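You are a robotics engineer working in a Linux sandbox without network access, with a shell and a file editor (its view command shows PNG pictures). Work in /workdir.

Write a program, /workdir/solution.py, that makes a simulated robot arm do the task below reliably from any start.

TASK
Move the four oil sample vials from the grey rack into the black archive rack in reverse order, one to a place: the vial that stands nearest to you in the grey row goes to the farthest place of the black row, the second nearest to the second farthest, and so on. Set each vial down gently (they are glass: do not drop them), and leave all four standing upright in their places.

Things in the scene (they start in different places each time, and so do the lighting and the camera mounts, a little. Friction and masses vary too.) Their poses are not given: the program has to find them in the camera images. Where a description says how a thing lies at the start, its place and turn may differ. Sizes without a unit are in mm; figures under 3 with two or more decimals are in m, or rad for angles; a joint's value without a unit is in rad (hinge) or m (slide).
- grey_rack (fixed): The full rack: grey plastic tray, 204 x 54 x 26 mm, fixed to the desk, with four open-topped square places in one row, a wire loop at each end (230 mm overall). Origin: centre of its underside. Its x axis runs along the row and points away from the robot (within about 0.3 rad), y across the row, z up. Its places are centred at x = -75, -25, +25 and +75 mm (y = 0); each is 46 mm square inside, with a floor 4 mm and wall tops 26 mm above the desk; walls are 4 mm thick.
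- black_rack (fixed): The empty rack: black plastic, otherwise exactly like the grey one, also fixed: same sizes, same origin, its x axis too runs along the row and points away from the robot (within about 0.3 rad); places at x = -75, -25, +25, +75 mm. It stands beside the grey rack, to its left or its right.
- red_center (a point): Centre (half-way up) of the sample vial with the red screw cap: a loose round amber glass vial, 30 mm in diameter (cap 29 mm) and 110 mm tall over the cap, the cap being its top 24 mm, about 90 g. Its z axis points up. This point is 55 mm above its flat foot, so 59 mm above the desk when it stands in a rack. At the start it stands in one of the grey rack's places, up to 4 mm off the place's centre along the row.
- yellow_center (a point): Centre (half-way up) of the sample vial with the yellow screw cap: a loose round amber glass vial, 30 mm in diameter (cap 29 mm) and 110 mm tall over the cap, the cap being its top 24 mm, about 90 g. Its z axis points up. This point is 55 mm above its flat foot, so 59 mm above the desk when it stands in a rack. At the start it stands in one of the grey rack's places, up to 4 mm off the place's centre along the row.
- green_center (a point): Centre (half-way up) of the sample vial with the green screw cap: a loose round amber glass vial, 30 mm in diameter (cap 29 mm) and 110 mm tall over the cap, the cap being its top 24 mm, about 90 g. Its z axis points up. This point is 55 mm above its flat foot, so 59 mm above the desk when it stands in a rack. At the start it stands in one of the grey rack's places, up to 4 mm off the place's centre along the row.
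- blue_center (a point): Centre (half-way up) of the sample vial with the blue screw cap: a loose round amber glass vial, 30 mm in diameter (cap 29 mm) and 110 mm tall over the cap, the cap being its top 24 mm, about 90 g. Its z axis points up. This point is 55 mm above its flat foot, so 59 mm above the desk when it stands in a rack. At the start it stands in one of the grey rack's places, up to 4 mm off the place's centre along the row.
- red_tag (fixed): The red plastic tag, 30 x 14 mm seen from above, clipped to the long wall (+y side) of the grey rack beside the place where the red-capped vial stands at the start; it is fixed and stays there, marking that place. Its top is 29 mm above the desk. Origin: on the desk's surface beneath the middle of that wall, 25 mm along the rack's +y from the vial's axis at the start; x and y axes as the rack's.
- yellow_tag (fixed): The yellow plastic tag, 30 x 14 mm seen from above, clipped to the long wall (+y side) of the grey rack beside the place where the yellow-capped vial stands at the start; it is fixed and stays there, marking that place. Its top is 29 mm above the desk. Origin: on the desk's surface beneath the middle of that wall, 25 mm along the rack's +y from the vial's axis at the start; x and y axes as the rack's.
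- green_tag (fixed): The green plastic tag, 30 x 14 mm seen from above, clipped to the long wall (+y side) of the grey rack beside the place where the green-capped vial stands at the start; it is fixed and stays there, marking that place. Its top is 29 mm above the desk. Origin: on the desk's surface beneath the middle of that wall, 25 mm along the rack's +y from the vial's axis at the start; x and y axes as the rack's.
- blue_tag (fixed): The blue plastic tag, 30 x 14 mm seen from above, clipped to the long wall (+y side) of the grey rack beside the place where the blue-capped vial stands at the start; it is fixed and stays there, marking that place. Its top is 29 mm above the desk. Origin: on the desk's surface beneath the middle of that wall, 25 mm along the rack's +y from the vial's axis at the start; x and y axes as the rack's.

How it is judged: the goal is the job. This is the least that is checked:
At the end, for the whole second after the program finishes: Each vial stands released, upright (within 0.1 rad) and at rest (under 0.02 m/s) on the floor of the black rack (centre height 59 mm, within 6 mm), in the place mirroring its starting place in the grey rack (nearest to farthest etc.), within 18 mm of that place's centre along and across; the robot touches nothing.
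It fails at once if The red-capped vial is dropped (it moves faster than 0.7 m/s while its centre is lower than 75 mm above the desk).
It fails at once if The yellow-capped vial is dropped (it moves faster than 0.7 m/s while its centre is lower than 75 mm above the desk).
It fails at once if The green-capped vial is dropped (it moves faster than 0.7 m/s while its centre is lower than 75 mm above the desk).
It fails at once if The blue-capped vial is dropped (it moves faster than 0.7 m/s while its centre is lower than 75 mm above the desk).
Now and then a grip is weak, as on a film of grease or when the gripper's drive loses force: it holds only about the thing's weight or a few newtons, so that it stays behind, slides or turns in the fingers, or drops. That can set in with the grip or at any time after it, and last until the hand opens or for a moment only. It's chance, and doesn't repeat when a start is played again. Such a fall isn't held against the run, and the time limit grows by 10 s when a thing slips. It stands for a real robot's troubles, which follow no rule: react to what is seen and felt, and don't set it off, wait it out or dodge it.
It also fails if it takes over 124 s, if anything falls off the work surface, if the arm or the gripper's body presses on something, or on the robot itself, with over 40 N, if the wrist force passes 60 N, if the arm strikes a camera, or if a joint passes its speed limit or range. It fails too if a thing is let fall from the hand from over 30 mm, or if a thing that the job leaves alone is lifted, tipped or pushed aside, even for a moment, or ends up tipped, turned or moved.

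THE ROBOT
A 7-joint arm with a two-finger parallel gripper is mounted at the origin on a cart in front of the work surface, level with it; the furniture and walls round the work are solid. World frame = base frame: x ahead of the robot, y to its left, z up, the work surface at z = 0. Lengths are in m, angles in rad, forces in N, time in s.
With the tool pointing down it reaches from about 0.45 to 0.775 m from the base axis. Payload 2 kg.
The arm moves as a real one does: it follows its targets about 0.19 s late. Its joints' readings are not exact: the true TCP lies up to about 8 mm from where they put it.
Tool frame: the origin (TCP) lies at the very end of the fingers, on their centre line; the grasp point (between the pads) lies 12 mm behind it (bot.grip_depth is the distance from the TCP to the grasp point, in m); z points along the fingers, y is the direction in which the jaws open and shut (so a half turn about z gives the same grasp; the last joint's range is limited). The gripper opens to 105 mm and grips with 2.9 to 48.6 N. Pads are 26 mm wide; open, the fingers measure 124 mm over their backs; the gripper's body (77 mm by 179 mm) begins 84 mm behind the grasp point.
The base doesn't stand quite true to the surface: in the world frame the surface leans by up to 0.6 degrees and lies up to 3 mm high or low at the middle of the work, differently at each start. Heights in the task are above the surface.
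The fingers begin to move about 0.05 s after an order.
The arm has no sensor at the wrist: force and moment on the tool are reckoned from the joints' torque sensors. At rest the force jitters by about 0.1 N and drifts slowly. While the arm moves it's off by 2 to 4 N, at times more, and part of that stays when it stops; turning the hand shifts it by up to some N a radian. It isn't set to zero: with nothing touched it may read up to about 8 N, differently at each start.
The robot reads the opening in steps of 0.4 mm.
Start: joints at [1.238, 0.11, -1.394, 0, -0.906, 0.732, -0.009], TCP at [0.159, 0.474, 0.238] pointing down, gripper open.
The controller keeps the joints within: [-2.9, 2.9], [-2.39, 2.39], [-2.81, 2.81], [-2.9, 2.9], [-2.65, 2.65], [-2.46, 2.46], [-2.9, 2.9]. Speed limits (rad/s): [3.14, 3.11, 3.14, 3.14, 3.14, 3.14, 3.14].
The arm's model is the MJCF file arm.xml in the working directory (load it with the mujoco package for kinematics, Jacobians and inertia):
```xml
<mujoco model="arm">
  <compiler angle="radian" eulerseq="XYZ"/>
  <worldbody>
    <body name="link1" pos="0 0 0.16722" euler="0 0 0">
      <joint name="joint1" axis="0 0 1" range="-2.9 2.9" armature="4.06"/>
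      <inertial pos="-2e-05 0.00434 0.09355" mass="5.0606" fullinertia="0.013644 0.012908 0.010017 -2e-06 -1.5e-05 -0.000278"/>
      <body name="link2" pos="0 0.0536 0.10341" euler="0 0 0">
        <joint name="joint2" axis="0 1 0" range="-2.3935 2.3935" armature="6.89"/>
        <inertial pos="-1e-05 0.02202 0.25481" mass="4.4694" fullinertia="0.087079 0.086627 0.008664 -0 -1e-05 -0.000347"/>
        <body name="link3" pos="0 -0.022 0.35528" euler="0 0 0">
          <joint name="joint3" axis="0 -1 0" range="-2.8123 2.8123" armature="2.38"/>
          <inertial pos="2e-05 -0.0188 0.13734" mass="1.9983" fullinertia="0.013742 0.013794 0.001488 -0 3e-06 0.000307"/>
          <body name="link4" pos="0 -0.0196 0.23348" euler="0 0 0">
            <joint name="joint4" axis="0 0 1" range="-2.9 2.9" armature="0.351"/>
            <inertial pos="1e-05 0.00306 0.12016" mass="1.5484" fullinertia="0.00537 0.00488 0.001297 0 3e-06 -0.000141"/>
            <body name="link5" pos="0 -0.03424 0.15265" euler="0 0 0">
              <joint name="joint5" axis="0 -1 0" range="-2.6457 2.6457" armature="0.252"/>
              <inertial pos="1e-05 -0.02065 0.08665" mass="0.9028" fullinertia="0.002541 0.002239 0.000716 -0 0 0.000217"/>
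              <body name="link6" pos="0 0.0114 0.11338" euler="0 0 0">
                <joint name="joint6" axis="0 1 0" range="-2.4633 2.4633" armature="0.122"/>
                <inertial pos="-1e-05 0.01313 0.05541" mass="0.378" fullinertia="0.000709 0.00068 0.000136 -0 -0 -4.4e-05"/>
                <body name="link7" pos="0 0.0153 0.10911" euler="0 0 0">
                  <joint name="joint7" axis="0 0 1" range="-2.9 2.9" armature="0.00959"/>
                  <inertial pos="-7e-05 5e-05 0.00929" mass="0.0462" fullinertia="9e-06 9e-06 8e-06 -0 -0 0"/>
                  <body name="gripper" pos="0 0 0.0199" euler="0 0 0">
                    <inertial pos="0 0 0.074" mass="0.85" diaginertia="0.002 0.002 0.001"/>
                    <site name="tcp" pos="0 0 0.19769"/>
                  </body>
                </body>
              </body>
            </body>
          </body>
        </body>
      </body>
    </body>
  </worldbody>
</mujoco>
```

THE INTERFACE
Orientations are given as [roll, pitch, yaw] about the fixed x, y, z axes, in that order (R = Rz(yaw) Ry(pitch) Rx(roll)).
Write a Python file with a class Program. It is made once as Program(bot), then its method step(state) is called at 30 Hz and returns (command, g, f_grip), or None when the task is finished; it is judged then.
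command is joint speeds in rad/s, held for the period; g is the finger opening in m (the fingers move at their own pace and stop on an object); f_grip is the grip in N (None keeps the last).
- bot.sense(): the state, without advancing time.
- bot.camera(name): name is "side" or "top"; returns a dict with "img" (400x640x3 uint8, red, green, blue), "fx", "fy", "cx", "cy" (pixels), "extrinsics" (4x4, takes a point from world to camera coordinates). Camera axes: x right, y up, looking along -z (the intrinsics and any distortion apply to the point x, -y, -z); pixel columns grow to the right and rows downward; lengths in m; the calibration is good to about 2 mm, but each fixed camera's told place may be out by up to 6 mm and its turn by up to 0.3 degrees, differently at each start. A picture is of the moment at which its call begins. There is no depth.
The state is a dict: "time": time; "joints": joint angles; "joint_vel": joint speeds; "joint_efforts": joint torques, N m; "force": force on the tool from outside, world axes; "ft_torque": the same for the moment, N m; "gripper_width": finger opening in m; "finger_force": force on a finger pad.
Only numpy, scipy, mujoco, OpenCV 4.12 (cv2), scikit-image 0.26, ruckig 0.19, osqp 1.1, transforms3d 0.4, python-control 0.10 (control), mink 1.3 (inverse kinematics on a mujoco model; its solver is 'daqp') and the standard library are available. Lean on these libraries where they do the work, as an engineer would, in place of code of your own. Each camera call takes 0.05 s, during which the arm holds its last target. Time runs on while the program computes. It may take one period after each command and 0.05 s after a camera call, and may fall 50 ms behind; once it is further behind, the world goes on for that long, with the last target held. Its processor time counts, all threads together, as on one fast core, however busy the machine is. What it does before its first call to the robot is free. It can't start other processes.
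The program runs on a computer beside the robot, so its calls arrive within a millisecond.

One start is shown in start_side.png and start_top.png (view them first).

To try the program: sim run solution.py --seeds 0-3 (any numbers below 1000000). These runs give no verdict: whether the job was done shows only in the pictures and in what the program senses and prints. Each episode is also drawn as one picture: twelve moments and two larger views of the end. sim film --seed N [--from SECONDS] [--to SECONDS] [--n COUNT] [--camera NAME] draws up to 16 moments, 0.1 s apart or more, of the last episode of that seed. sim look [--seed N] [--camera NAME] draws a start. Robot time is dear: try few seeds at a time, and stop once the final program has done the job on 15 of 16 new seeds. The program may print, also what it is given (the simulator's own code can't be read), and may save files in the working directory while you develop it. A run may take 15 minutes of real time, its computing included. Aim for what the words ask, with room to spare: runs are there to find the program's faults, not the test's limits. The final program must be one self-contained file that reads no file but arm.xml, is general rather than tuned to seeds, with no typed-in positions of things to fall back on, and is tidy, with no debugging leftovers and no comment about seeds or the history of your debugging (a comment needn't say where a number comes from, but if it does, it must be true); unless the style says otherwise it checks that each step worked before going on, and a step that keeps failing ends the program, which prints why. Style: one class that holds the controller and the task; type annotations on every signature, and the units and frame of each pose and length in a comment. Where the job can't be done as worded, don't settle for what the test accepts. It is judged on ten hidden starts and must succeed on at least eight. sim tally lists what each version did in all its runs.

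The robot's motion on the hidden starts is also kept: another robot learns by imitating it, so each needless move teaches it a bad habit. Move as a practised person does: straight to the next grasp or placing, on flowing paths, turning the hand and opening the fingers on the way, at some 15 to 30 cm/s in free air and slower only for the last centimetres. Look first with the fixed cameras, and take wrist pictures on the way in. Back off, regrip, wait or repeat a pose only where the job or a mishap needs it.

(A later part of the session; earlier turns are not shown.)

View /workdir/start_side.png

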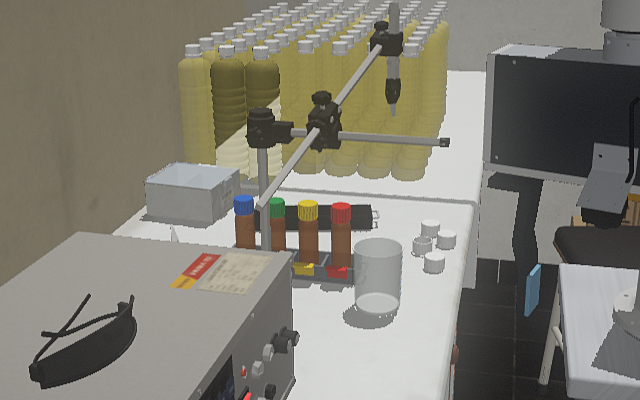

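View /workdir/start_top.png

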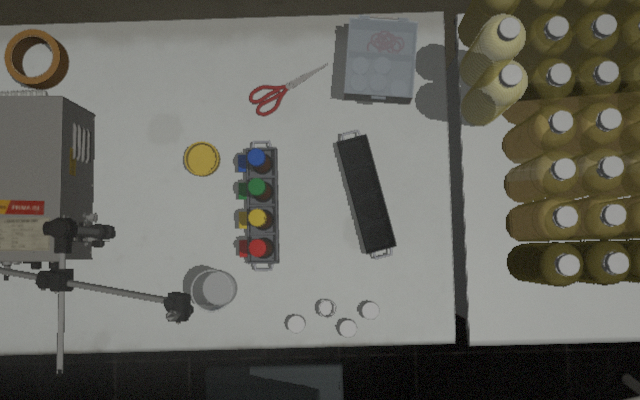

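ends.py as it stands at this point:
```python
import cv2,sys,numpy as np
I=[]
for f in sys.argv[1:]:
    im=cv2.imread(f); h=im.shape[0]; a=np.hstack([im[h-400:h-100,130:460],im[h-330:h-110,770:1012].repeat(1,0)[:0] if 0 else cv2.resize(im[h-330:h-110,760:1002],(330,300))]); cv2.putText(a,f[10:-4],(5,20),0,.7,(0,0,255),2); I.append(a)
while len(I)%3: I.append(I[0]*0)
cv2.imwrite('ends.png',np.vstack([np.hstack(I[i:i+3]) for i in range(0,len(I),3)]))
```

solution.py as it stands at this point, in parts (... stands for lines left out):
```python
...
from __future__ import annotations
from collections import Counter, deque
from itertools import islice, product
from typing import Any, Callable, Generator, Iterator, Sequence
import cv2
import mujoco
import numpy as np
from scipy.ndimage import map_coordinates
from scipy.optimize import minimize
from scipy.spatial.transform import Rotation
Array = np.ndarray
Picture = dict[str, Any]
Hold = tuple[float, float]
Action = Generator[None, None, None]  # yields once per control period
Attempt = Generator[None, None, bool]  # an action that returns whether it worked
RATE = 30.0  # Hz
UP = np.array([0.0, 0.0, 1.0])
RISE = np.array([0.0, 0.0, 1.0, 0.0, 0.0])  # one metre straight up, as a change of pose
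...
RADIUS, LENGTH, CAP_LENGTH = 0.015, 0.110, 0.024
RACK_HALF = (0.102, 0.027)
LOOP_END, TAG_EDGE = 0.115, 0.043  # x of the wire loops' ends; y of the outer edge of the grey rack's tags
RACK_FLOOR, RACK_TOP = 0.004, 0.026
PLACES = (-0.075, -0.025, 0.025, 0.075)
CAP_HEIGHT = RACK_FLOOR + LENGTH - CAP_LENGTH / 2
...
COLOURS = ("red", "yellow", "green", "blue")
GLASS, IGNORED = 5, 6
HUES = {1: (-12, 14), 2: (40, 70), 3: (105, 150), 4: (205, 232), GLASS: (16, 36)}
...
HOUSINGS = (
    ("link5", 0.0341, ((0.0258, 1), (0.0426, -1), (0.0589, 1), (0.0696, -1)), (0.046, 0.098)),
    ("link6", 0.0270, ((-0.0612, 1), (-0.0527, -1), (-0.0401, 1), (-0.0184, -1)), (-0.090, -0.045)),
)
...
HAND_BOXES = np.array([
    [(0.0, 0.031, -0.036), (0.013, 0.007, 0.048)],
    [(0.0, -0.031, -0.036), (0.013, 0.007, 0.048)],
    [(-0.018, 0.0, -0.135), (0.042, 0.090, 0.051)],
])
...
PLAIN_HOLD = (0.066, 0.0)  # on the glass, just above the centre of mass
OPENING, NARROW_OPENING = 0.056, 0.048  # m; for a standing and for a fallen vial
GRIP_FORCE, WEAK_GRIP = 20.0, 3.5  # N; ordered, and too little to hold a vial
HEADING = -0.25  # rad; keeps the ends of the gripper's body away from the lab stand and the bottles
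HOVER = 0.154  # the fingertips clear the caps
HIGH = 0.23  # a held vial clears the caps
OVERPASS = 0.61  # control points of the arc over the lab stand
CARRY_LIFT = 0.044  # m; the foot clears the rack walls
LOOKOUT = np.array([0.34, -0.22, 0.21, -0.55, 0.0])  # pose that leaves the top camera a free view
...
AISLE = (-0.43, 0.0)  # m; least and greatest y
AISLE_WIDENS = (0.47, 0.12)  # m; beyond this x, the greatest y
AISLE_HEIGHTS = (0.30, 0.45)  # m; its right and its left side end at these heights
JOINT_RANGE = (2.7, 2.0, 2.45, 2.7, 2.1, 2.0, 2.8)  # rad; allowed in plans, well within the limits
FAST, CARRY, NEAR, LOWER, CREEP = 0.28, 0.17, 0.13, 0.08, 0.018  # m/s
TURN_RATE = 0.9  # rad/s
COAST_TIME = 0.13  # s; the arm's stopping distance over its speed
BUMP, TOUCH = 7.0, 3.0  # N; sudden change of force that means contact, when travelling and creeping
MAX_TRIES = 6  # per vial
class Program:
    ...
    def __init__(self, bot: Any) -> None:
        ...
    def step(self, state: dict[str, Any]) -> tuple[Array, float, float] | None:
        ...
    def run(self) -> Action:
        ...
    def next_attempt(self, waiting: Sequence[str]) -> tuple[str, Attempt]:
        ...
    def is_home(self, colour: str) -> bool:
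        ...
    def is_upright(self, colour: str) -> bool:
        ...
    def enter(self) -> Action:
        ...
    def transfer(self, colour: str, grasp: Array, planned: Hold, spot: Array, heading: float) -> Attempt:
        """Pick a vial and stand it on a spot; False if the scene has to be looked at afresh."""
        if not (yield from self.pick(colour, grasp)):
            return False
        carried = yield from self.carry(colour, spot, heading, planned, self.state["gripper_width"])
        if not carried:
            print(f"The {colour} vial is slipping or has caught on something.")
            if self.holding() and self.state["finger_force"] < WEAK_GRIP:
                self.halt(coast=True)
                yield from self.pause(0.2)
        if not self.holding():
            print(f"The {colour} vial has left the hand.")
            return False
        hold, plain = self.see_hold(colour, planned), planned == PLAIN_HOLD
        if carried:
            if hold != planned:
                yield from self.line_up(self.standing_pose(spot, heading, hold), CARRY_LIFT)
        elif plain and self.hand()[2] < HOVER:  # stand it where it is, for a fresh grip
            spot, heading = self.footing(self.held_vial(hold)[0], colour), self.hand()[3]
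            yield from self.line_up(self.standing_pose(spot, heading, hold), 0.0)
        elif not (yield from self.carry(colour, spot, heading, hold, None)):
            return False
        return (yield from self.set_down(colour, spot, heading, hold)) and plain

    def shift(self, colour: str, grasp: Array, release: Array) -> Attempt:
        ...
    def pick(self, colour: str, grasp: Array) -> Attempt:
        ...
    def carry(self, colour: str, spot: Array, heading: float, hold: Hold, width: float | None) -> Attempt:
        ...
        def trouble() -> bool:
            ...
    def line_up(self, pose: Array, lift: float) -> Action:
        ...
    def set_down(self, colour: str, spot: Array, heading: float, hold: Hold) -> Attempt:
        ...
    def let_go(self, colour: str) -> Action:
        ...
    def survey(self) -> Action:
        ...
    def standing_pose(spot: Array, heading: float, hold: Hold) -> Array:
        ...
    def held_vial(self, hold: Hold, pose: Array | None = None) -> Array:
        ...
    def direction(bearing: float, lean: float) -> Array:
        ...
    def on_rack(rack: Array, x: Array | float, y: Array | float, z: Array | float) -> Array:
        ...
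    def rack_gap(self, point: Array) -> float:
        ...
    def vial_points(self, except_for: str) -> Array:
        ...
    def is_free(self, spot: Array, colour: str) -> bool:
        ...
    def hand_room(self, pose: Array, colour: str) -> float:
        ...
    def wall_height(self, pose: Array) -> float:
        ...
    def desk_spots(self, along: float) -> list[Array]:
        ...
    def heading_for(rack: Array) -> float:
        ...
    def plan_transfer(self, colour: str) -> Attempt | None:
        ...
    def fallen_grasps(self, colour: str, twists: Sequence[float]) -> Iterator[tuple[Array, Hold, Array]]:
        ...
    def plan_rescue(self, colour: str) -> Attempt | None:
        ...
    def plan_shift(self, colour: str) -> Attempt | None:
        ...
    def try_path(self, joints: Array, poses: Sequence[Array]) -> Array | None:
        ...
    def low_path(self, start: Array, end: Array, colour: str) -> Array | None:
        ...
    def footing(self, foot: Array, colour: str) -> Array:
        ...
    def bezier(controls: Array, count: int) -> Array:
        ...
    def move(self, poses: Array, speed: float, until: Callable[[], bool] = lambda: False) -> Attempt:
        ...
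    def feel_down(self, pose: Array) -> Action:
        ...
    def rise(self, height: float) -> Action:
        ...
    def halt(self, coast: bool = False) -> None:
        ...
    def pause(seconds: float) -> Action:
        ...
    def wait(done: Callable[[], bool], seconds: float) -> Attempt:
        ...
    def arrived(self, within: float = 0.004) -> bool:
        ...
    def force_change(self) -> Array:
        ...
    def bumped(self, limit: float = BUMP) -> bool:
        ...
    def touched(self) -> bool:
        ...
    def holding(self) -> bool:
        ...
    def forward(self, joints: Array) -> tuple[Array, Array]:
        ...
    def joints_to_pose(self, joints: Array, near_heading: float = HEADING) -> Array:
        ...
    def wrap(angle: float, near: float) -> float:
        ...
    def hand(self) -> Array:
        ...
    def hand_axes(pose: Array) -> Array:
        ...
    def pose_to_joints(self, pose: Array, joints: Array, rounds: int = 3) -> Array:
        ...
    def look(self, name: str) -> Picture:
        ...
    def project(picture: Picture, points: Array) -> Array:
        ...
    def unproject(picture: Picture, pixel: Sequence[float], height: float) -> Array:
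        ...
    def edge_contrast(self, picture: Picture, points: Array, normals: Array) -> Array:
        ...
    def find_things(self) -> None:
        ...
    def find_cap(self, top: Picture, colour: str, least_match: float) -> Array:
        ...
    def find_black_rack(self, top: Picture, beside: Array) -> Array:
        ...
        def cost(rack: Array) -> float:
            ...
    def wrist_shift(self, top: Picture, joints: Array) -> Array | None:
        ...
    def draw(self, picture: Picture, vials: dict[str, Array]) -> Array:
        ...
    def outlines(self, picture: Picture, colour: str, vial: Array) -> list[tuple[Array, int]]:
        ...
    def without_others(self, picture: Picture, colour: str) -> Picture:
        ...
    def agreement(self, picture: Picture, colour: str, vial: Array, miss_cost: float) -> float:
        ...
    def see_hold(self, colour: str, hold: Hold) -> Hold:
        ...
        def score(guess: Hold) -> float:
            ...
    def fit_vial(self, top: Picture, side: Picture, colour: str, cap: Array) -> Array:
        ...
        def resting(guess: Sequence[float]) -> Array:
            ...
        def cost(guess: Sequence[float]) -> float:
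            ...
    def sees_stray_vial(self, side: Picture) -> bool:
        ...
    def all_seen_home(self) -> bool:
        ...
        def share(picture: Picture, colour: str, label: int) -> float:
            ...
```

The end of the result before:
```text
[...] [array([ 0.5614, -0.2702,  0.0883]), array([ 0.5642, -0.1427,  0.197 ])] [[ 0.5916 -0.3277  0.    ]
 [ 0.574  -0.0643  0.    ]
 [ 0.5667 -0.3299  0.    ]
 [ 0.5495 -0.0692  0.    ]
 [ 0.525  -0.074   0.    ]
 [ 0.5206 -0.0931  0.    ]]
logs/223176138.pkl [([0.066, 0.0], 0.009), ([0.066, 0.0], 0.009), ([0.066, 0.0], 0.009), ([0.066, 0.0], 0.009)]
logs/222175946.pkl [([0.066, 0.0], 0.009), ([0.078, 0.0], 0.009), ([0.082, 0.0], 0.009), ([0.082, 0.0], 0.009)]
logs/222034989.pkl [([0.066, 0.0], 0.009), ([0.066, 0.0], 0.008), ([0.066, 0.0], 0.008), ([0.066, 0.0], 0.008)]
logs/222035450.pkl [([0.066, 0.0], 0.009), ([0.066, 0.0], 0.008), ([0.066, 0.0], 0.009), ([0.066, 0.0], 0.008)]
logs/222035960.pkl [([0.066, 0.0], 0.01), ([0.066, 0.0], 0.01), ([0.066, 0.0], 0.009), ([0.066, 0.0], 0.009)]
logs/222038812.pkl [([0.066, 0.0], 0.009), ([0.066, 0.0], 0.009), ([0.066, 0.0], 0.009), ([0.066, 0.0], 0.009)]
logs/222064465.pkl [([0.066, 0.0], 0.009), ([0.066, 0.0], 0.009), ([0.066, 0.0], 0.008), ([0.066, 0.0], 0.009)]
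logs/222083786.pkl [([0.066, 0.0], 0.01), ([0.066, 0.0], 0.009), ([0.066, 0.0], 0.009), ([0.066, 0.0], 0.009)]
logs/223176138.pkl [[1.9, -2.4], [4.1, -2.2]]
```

```bash
cd /workdir; sed -n '425,680p' solution.py; awk 'length>120' solution.py; python - <<'E'
import ast
t=ast.parse(open('/workdir/solution.py').read())
print([n.name for n in ast.walk(t) if isinstance(n,ast.FunctionDef) and (n.returns is None or any(a.annotation is None and a.arg!='self' for a in n.args.args))])
E
```

```text
        return self.transfer(colour, grasp, PLAIN_HOLD, self.goals[colour], self.heading_for(self.racks[1]))

    def fallen_grasps(self, colour: str, twists: Sequence[float]) -> Iterator[tuple[Array, Hold, Array]]:
        """Feasible grasps across a fallen vial, best first: pose, hold, and the joints after lifting."""
        foot, axis = self.vials[colour]
        lean, bearing = np.arccos(axis[2]), np.arctan2(axis[1], axis[0])
        options = []
        for side, twist, reach in product((1, -1), twists, (0.090, 0.070, 0.045)):
            grasp = np.r_[foot + reach * axis, self.wrap(bearing + (side < 0) * np.pi, HEADING), side * (lean - twist)]
            room = self.hand_room(grasp, colour)
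            if -0.1 < lean - twist < 0.85 and room > 0.003 and (blocked := self.wall_height(grasp)) < 0.02:
                cost = blocked - min(room, 0.015) + 0.01 * twist + 0.002 * abs(grasp[3] - HEADING) - 0.1 * reach
                options.append((cost, grasp, (reach, side * twist)))
        for _, grasp, hold in sorted(options, key=lambda option: option[0]):
            above = np.r_[grasp[:2], HIGH, grasp[3:]]
            joints = self.try_path(self.target, [above, grasp, above])
            if joints is not None:
                yield grasp, hold, joints

    def plan_rescue(self, colour: str) -> Attempt | None:
        """Plan for a leaning or lying vial: grasp it across its axis and turn it upright.

        If the hand cannot lean as far as the vial does, it ends up tilted the other way; the vial
        is then stood on the desk, to be picked again from above.
        """
        spots = [spot for spot in self.desk_spots(0.075) if self.is_free(spot, colour)]
        for grasp, hold, joints in islice(self.fallen_grasps(colour, (0.0, 0.5, 0.8, 1.05, 1.3)), 6):
            # Leaning back towards the robot's base suits the arm best.
            ends = [(spot, np.arctan2(spot[1], spot[0]) + turn + (hold[1] < 0) * np.sign(grasp[3]) * np.pi)
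                    for turn in (0.0, 0.4, -0.4) for spot in spots]
            if hold[1] == 0.0 and self.is_free(self.goals[colour], colour):
                ends.insert(0, (self.goals[colour], self.heading_for(self.racks[1])))
            for spot, heading in ends:
                pose = self.standing_pose(spot, heading, hold)
                if (self.hand_room(pose, colour) > 0.006
                        and self.try_path(joints, [np.r_[pose[:2], HIGH, pose[3:]], pose]) is not None):
                    return self.transfer(colour, grasp, hold, spot, heading)
        return None

    def plan_shift(self, colour: str) -> Attempt | None:
        """Plan to lay a lying vial along the racks on the desk, where it can be stood up."""
        vial = self.vials[colour]
        lean = np.arccos(vial[1, 2])
        if lean < 1.0:
            return None
        others = self.vial_points(colour)
        spots = sorted(self.desk_spots(0.025), key=lambda spot: -np.abs(others - spot)[:, 1].min())
        grasps = list(islice(self.fallen_grasps(colour, [lean]), 2))
        for spot, turn, (grasp, hold, joints) in product(spots[:9], (0.0, np.pi), grasps):
            rack = min(self.racks, key=lambda rack: np.linalg.norm(rack[:2] - spot[:2]))
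            axis = self.direction(rack[2] + turn, np.pi / 2)
            foot = spot + RADIUS * UP - LENGTH / 2 * axis
            heading = self.wrap(rack[2] + turn + (hold[1] < 0) * np.pi, HEADING)
            release = np.r_[foot + hold[0] * axis, heading, np.sign(hold[1]) * np.pi / 2 - hold[1]]
            if (min(self.rack_gap(foot), self.rack_gap(foot + LENGTH * axis)) > 0.025
                    and self.hand_room(release, colour) > 0.006 and self.try_path(joints, [release]) is not None):
                self.vials[colour] = np.array([foot, axis])
                helps = self.plan_rescue(colour) is not None
                self.vials[colour] = vial
                if helps:
                    return self.shift(colour, grasp, release)
        return None

    def try_path(self, joints: Array, poses: Sequence[Array]) -> Array | None:
        """The joints after passing through poses, or None if the arm would leave its limits or the aisle."""
        previous = self.joints_to_pose(joints)
        for pose in poses:
            for between in np.linspace(previous, pose, 3 + int(5 * np.abs(pose - previous)[3:].max()))[1:]:
                joints = self.pose_to_joints(between, joints, 5)
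                position, axes = self.forward(joints)
                corners = np.array(list(product((-1, 1), repeat=3))) * HAND_BOXES[2, 1] + HAND_BOXES[2, 0]
                housing_ends = [self.data.body(name).xpos + y * self.data.body(name).xmat[1::3]
                                for name, y in (("link5", 0.13), ("link5", -0.06), ("link6", 0.05), ("link6", -0.12))]
                x, y, z = np.vstack([position + corners @ axes.T, housing_ends]).T
                left = np.where(x < AISLE_WIDENS[0], AISLE[1], AISLE_WIDENS[1])
                astray = (z < 0.04) | (y < AISLE[0]) & (z < AISLE_HEIGHTS[0]) | (y > left) & (z < AISLE_HEIGHTS[1])
                out_of_reach = np.linalg.norm(position - between[:3]) > 0.003 or (np.abs(joints) > JOINT_RANGE).any()
                if astray.any() or out_of_reach:
                    return None
            previous = pose
        return joints

    def low_path(self, start: Array, end: Array, colour: str) -> Array | None:
        """The easiest level curve on which vial and fingers pass between the other vials, if any."""
        line = (end - start)[:2]
        arms = [share * np.linalg.norm(line) * self.direction(np.arctan2(line[1], line[0]) + turn, np.pi / 2)[:2]
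                for turn in np.linspace(-1.4, 1.4, 11) for share in (0.33, 0.6)]
        controls = [[start[:2], start[:2] + out, end[:2] - back, end[:2]] for out, back in product(arms, arms)]
        curves = self.bezier(np.array(controls), 20)
        poses = np.linspace(start, end, curves.shape[1])
        others = self.vial_points(colour)
        gaps = np.unique(others[others[:, 2] > RACK_TOP, :2], axis=0) - curves[:, :, None]
        cos, sin = np.cos(poses[:, 3:4]), np.sin(poses[:, 3:4])
        room = np.hypot(np.maximum(np.abs(gaps[..., 0] * cos + gaps[..., 1] * sin) - 0.016, 0.0),
                        np.maximum(np.abs(gaps[..., 1] * cos - gaps[..., 0] * sin) - 0.031, 0.0)) - RADIUS
        clear = (room >= np.minimum(np.minimum(room[0, 0], room[0, -1]) - 0.002, 0.016)).all(axis=(1, 2))
        if not clear.any():
            return None
        effort = (np.linalg.norm(np.diff(curves, 1, axis=1), axis=2).sum(axis=1)
                  + 2 * np.linalg.norm(np.diff(curves, 2, axis=1), axis=2).sum(axis=1))
        poses[:, :2] = curves[np.where(clear, effort, np.inf).argmin()]
        return poses

    def footing(self, foot: Array, colour: str) -> Array:
        """The nearest spot where a vial can stand: a free place of a rack, or the desk."""
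        spots = [self.on_rack(rack, x, 0.0, RACK_FLOOR) for rack in self.racks for x in PLACES]
        around = [np.r_[foot[:2] + step, 0.0] for step in product(np.linspace(-0.03, 0.03, 11), repeat=2)]
        spots += [spot for spot in around if self.rack_gap(spot) > RADIUS + 0.005]
        spots.sort(key=lambda spot: np.linalg.norm((spot - foot)[:2]))
        return next(spot for spot in spots if self.is_free(spot, colour))

    @staticmethod
    def bezier(controls: Array, count: int) -> Array:
        t = np.linspace(0.0, 1.0, count)[:, None]
        return np.hstack([(1 - t) ** 3, 3 * t * (1 - t) ** 2, 3 * t ** 2 * (1 - t), t ** 3]) @ controls

    # ---------------------------------------------------------------- motion and touch

    def move(self, poses: Array, speed: float, until: Callable[[], bool] = lambda: False) -> Attempt:
        """Run the lead through poses at a speed (m/s); halt and return False once until() holds."""
        path = np.vstack([self.lead, np.atleast_2d(poses) + self.offset])
        legs = np.diff(path, axis=0)
        times = np.maximum(np.linalg.norm(legs[:, :3], axis=1) / speed, np.linalg.norm(legs[:, 3:], axis=1) / TURN_RATE)
        times = np.r_[0.0, np.cumsum(times + 1e-9)]
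        for time in np.linspace(0.0, times[-1], int(np.ceil(times[-1] * RATE - 0.3)) + 1)[1:]:
            if until():
                self.halt()
                return False
            self.lead = np.array([np.interp(time, times, column) for column in path.T])
            yield
        return True

    def feel_down(self, pose: Array) -> Action:
        """Creep to a pose, or until a touch that lasts when the arm has stopped."""
        while not (yield from self.move(pose, CREEP, self.touched)) or (yield from self.wait(self.touched, 0.35)):
            self.halt()
            level = np.median(self.forces, axis=0)
            yield from self.pause(0.07)
            change = self.forces[-1] - level
            if change[2] > TOUCH or np.linalg.norm(change) > BUMP:
                return

    def rise(self, height: float) -> Action:
        """Go straight up to a height (m), unless already above it."""
        if self.lead[2] < height:
            yield from self.move(self.lead - self.offset + (height - self.lead[2]) * RISE, 0.2)

    def halt(self, coast: bool = False) -> None:
        """Drop the rest of the path and hold the arm where it is, or where it can coast to a stop.

        A rising hand always coasts upwards, since coming back would press down what it holds.
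        """
        joints = np.array(self.state["joints"])
        here = self.joints_to_pose(joints, self.lead[3])
        stop = self.joints_to_pose(joints + COAST_TIME * np.array(self.state["joint_vel"]), self.lead[3])
        self.lead = stop if coast else here + max(stop[2] - here[2], 0.0) * RISE
        self.trail.extend([self.lead] * len(self.smoothing))

    @staticmethod
    def pause(seconds: float) -> Action:
        for _ in range(round(seconds * RATE)):
            yield

    @staticmethod
    def wait(done: Callable[[], bool], seconds: float) -> Attempt:
        for _ in range(round(seconds * RATE)):
            if done():
                return True
            yield
        return done()

    def arrived(self, within: float = 0.004) -> bool:
        return np.linalg.norm((self.hand() + self.offset - self.lead)[:3]) < within

    def force_change(self) -> Array:
        """The force (N, world axes) less its recent level, which takes out the reading's drift."""
        return self.forces[-1] - np.median(self.forces, axis=0)

    def bumped(self, limit: float = BUMP) -> bool:
        change = self.force_change()
        return np.hypot(np.linalg.norm(change[:2]), max(change[2], 0.0)) > limit

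    def touched(self) -> bool:
        return self.force_change()[2] > TOUCH or self.bumped()

    def holding(self) -> bool:
        return self.opening == 0.0 and 0.026 < self.state["gripper_width"] < 0.040

    # ---------------------------------------------------------------- kinematics

    def forward(self, joints: Array) -> tuple[Array, Array]:
        """The grasp point and the tool's axes, arm frame."""
        self.data.qpos[:] = joints
        mujoco.mj_kinematics(self.model, self.data)
        return self.data.site_xpos[0].copy(), self.data.site_xmat[0].reshape(3, 3).copy()

    def joints_to_pose(self, joints: Array, near_heading: float = HEADING) -> Array:
        """The pose in the arm frame, with its heading within half a turn of near_heading."""
        position, axes = self.forward(joints)
        heading = self.wrap(np.arctan2(-axes[0, 1], axes[1, 1]), near_heading)
        return np.r_[position, heading, np.arctan2(axes[2, 0], -axes[2, 2])]

    @staticmethod
    def wrap(angle: float, near: float) -> float:
        return (angle - near + np.pi) % (2 * np.pi) + near - np.pi

    def hand(self) -> Array:
        """The measured pose, scene frame."""
        return self.joints_to_pose(self.state["joints"], self.lead[3]) - self.offset

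    @staticmethod
    def hand_axes(pose: Array) -> Array:
        return Rotation.from_euler("ZY", [pose[3], pose[4] + np.pi]).as_matrix()

    def pose_to_joints(self, pose: Array, joints: Array, rounds: int = 3) -> Array:
        """Joints near the given ones for a pose (arm frame); the spare freedom keeps the wrist high."""
        goal, jacobian, joints = self.hand_axes(pose), np.zeros((6, 7)), joints.copy()
        outward_tilt = pose[4] * np.cos(pose[3] - np.arctan2(pose[1], pose[0]))
        bend = np.interp(np.hypot(*pose[:2]), (0.48, 0.75), (0.45, 0.95)) + 0.8 * outward_tilt
        for _ in range(rounds):
            position, axes = self.forward(joints)
            mujoco.mj_comPos(self.model, self.data)
            mujoco.mj_jacSite(self.model, self.data, jacobian[:3], jacobian[3:], 0)
            error = np.r_[pose[:3] - position, Rotation.from_matrix(goal @ axes.T).as_rotvec()]
            posture = np.zeros(7)
            posture[5] = 0.04 * (bend - joints[5])
            joints += posture + jacobian.T @ np.linalg.solve(jacobian @ jacobian.T + 1e-5 * np.eye(6),
                                                             error - jacobian @ posture)
        return joints

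    # ---------------------------------------------------------------- vision

    def look(self, name: str) -> Picture:
        """A picture with its colour labels; what was there from the start is labelled IGNORED."""
        picture = dict(self.bot.camera(name))
        picture["cx"], picture["cy"] = self.pixel_shift[name] + (picture["cx"], picture["cy"])
        picture["eye"] = np.linalg.inv(picture["extrinsics"])[:3, 3]
        smooth = cv2.GaussianBlur(picture["img"], (0, 0), 0.6)
        hue, saturation, value = cv2.split(cv2.cvtColor(smooth, cv2.COLOR_RGB2HSV_FULL))
        labels = cv2.LUT(hue, self.hue_labels)
        labels[(saturation < 70) | (value < np.where(labels == GLASS, 28, 45))] = 0
        if name in self.backdrop:
            labels[(self.backdrop[name] >> labels) & 1 == 1] = IGNORED
        picture["labels"] = labels
        return picture

    @staticmethod
    def project(picture: Picture, points: Array) -> Array:
        """Pixel (column, row) of scene points."""
        local = points @ picture["extrinsics"][:3, :3].T + picture["extrinsics"][:3, 3]
        return local[..., :2] / local[..., 2:] * (-picture["fx"], picture["fy"]) + (picture["cx"], picture["cy"])

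    @staticmethod
    def unproject(picture: Picture, pixel: Sequence[float], height: float) -> Array:
        """The scene point at a height (m) that a pixel shows."""
        ray = picture["extrinsics"][:3, :3].T @ ((pixel[0] - picture["cx"]) / picture["fx"],
[]
```

```bash
cd /workdir; python - <<'E'
s=open('/workdir/solution.py').read()
def sub(a,b):
    global s
    assert a in s,a
    s=s.replace(a,b)
sub('''    def footing(self, foot: Array, colour: str) -> Array:
        """The nearest spot where a vial can stand: a free place of a rack, or the desk."""''','''    def footing(self, foot: Array, heading: float, colour: str) -> Array:
        """The nearest spot, in a rack or on the desk, where a vial can stand and the fingers can open."""''')
sub('''        return next(spot for spot in spots if self.is_free(spot, colour))
''','''        roomy = (spot for spot in spots if self.is_free(spot, colour)
                 and self.hand_room(self.standing_pose(spot, heading, PLAIN_HOLD), colour) > 0.005)
        return next(roomy, self.vials[colour][0])
''')
sub('''            spot, heading = self.footing(self.held_vial(hold)[0], colour), self.hand()[3]
''','''            heading = self.hand()[3]
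            spot = self.footing(self.held_vial(hold)[0], heading, colour)
''')
sub('''        room = np.hypot(np.maximum(np.abs(gaps[..., 0]''','''        # From above, the held vial and the fingers fill a rectangle of 0.032 x 0.062 m.
        room = np.hypot(np.maximum(np.abs(gaps[..., 0]''')
open('/workdir/solution.py','w').write(s)
E
sim run solution.py --seeds 1000-1007; python ends.py $(ls -t pics/film* | head -8|sort)
```

View /workdir/ends.png

```text
seed 1000: ran (26.7 s)
  peaks (forces smoothed over 0.04 s; joint_speed as a share of its limit): {'wrist_N': 15.63, 'joint_speed': 0.26}
  printed:
    All four vials stand in their places.
seed 1001: ran (26.67 s)
  peaks (forces smoothed over 0.04 s; joint_speed as a share of its limit): {'wrist_N': 11.16, 'joint_speed': 0.31}
  printed:
    All four vials stand in their places.
seed 1002: ran (29.53 s)
  peaks (forces smoothed over 0.04 s; joint_speed as a share of its limit): {'wrist_N': 13.23, 'joint_speed': 0.27}
  printed:
    The blue vial is slipping or has caught on something.
    All four vials stand in their places.
seed 1003: ran (26.43 s)
  peaks (forces smoothed over 0.04 s; joint_speed as a share of its limit): {'wrist_N': 12.46, 'joint_speed': 0.31}
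  printed:
    All four vials stand in their places.
seed 1004: ran (28.6 s)
  peaks (forces smoothed over 0.04 s; joint_speed as a share of its limit): {'wrist_N': 12.08, 'joint_speed': 0.31}
  printed:
    All four vials stand in their places.
seed 1005: ran (26.63 s)
  peaks (forces smoothed over 0.04 s; joint_speed as a share of its limit): {'wrist_N': 10.0, 'joint_speed': 0.31}
  printed:
    All four vials stand in their places.
seed 1006: ran (27.8 s)
  peaks (forces smoothed over 0.04 s; joint_speed as a share of its limit): {'wrist_N': 13.31, 'joint_speed': 0.26}
  printed:
    All four vials stand in their places.
seed 1007: ran (26.77 s)
  peaks (forces smoothed over 0.04 s; joint_speed as a share of its limit): {'wrist_N': 12.85, 'joint_speed': 0.27}
  printed:
    All four vials stand in their places.
seed 1000 drawn, picture: /workdir/pics/film_56_1000.png
seed 1001 drawn, picture: /workdir/pics/film_56_1001.png
seed 1002 drawn, picture: /workdir/pics/film_56_1002.png
seed 1003 drawn, picture: /workdir/pics/film_56_1003.png
seed 1004 drawn, picture: /workdir/pics/film_56_1004.png
seed 1005 drawn, picture: /workdir/pics/film_56_1005.png
seed 1006 drawn, picture: /workdir/pics/film_56_1006.png
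seed 1007 drawn, picture: /workdir/pics/film_56_1007.png
8 run
```

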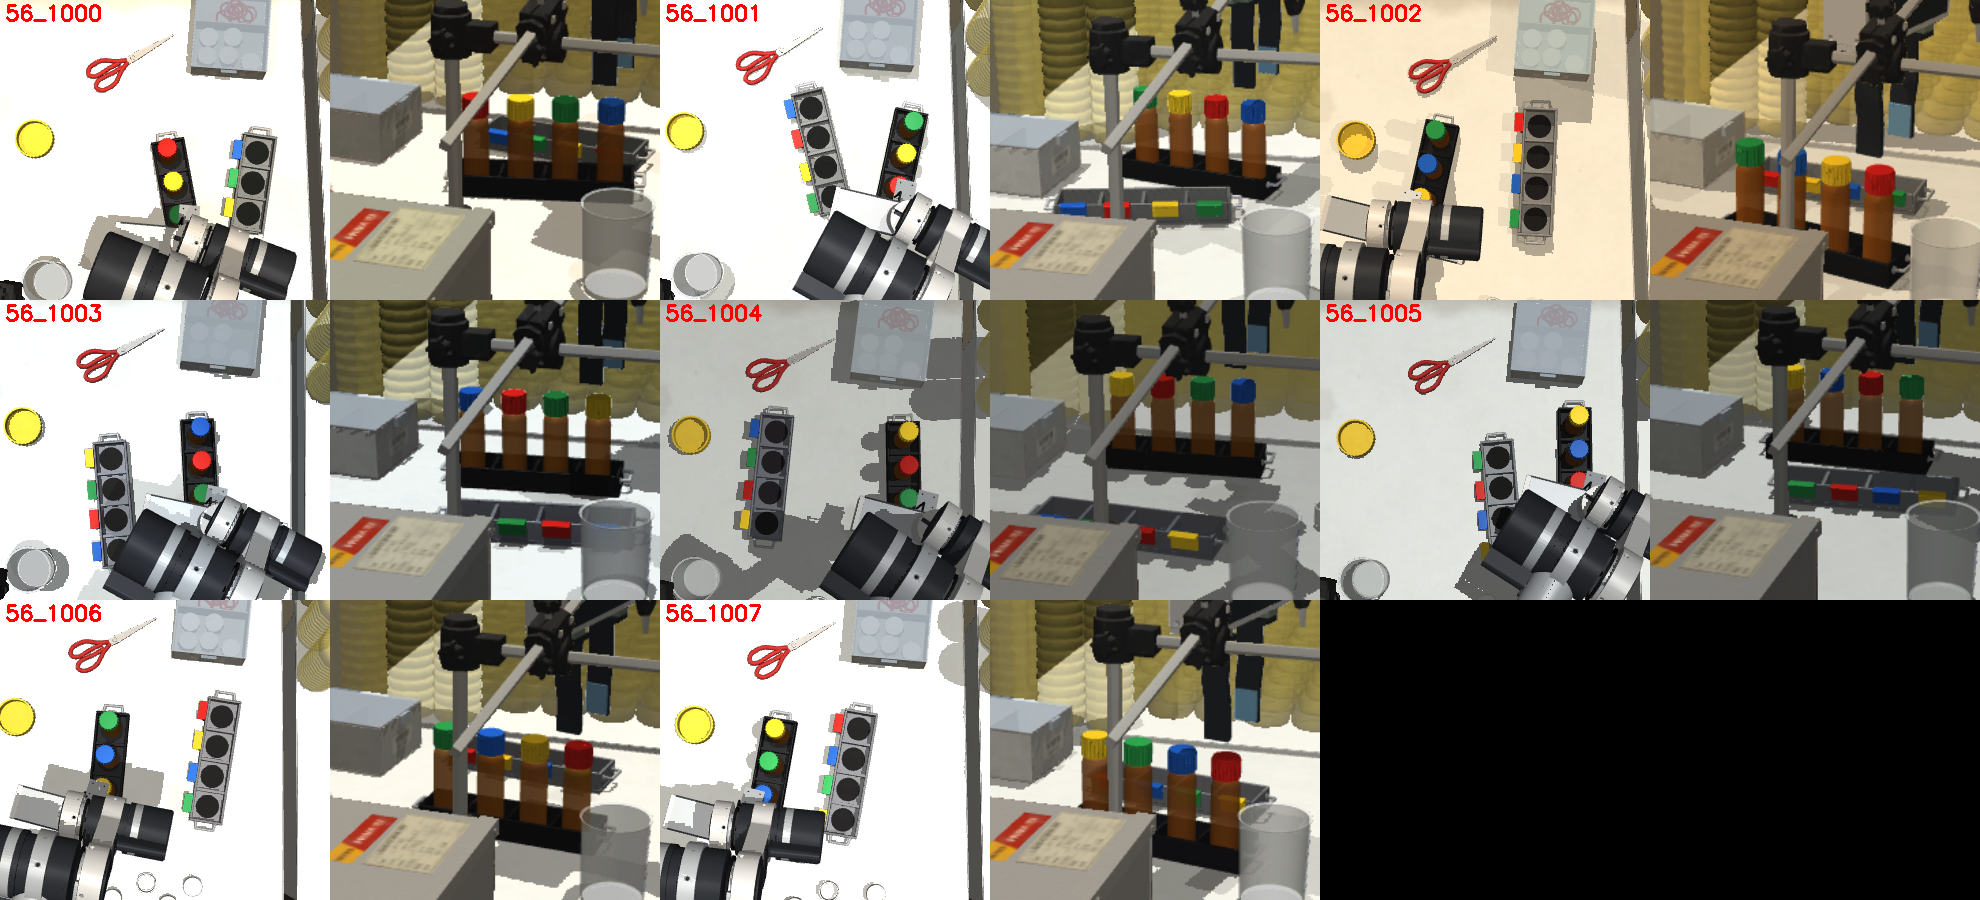

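```bash
cd /workdir; sim run solution.py --seeds 1008-1015 | grep -v drawn; python ends.py $(ls -t pics/film* | head -8|sort); sim tally solution.py
```

View /workdir/ends.png

```text
seed 1008: ran (30.0 s)
  peaks (forces smoothed over 0.04 s; joint_speed as a share of its limit): {'wrist_N': 18.67, 'joint_speed': 0.34}
  printed:
    The yellow vial is slipping or has caught on something.
    All four vials stand in their places.
seed 1009: ran (26.77 s)
  peaks (forces smoothed over 0.04 s; joint_speed as a share of its limit): {'wrist_N': 12.1, 'joint_speed': 0.31}
  printed:
    All four vials stand in their places.
seed 1010: ran (28.13 s)
  peaks (forces smoothed over 0.04 s; joint_speed as a share of its limit): {'wrist_N': 15.58, 'joint_speed': 0.26}
  printed:
    All four vials stand in their places.
seed 1011: ran (28.07 s)
  peaks (forces smoothed over 0.04 s; joint_speed as a share of its limit): {'wrist_N': 12.16, 'joint_speed': 0.28}
  printed:
    All four vials stand in their places.
seed 1012: ran (27.63 s)
  peaks (forces smoothed over 0.04 s; joint_speed as a share of its limit): {'wrist_N': 12.31, 'joint_speed': 0.31}
  printed:
    All four vials stand in their places.
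seed 1013: ran (25.93 s)
  peaks (forces smoothed over 0.04 s; joint_speed as a share of its limit): {'wrist_N': 16.9, 'joint_speed': 0.29}
  printed:
    All four vials stand in their places.
seed 1014: ran (29.4 s)
  peaks (forces smoothed over 0.04 s; joint_speed as a share of its limit): {'wrist_N': 12.47, 'joint_speed': 0.25}
  printed:
    All four vials stand in their places.
seed 1015: ran (29.67 s)
  peaks (forces smoothed over 0.04 s; joint_speed as a share of its limit): {'wrist_N': 13.27, 'joint_speed': 0.26}
  printed:
    All four vials stand in their places.
8 run
version 1, grab.py: 2 runs, on seeds 0-1; peak wrist force 0 N, highest fall 0 mm
version 2, grab.py: 16 runs, on seeds 0-15; peak wrist force 0 N, highest fall 0 mm
version 3, ex1.py: 1 runs, on seeds 0; peak wrist force 1 N, highest fall 0 mm
version 4, dev.py: 3 runs, on seeds 0-2; peak wrist force 14 N, highest fall 0 mm
version 5, dev.py: 6 runs, on seeds 3-8; peak wrist force 15 N, highest fall 0 mm
version 6, devf.py: 3 runs, on seeds 9-11; peak wrist force 15 N, highest fall 11 mm
version 7, devf.py: 4 runs, on seeds 12-15; peak wrist force 21 N, highest fall 29 mm
version 8, devf.py: 2 runs, on seeds 16-17; peak wrist force 13 N, highest fall 8 mm
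version 9, devf.py: 3 runs, on seeds 18-20; peak wrist force 17 N, highest fall 24 mm
version 10, dev.py: 4 runs, on seeds 119,129,139,148; peak wrist force 14 N, highest fall 0 mm
version 11, devf.py: 4 runs, on seeds 21-24; peak wrist force 16 N, highest fall 38 mm
version 12, solution.py as it stands: 16 runs, on seeds 1000-1015; peak wrist force 19 N, highest fall 0 mm
```

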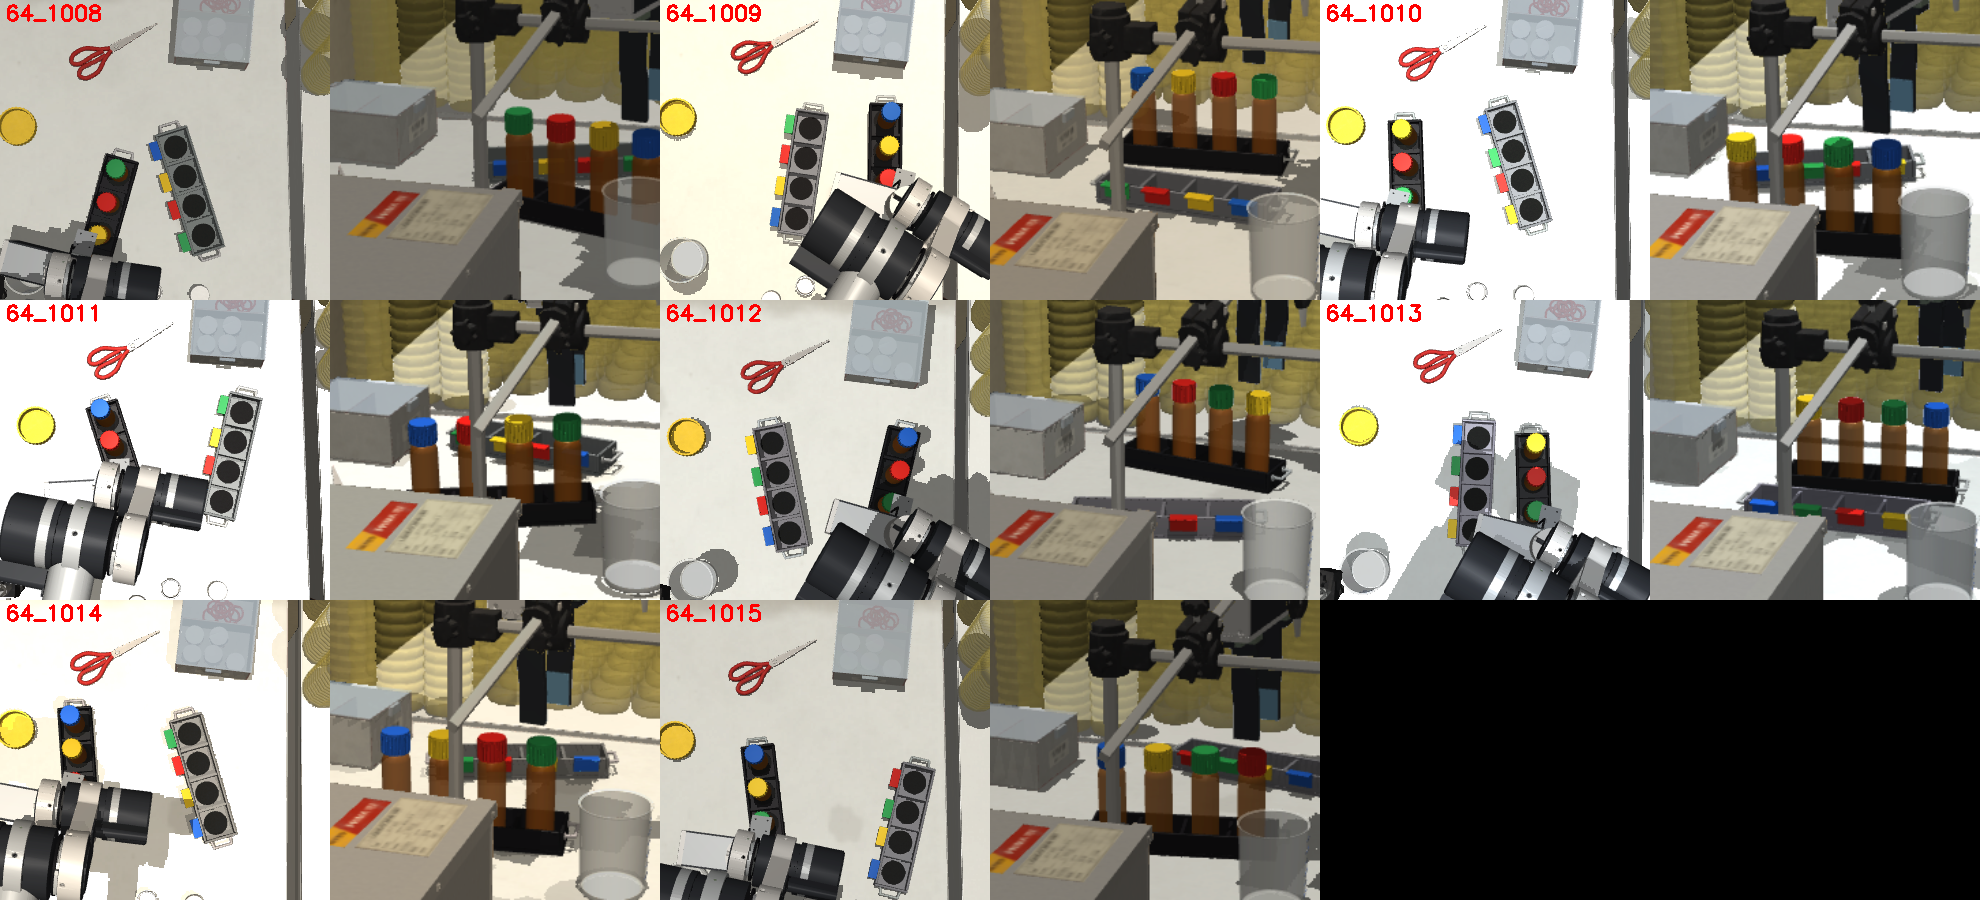

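```bash
cd /workdir; rm -rf d data lk logs __pycache__ o ex1.* grab.py dev.py devf.py fault*.py tail*.py t[1-6].py p[12].py u.py lg.py v1.py ends.* z.png top.png side.png; ls
```

```text
arm.xml
pics
solution.py
start_side.png
start_top.png
```

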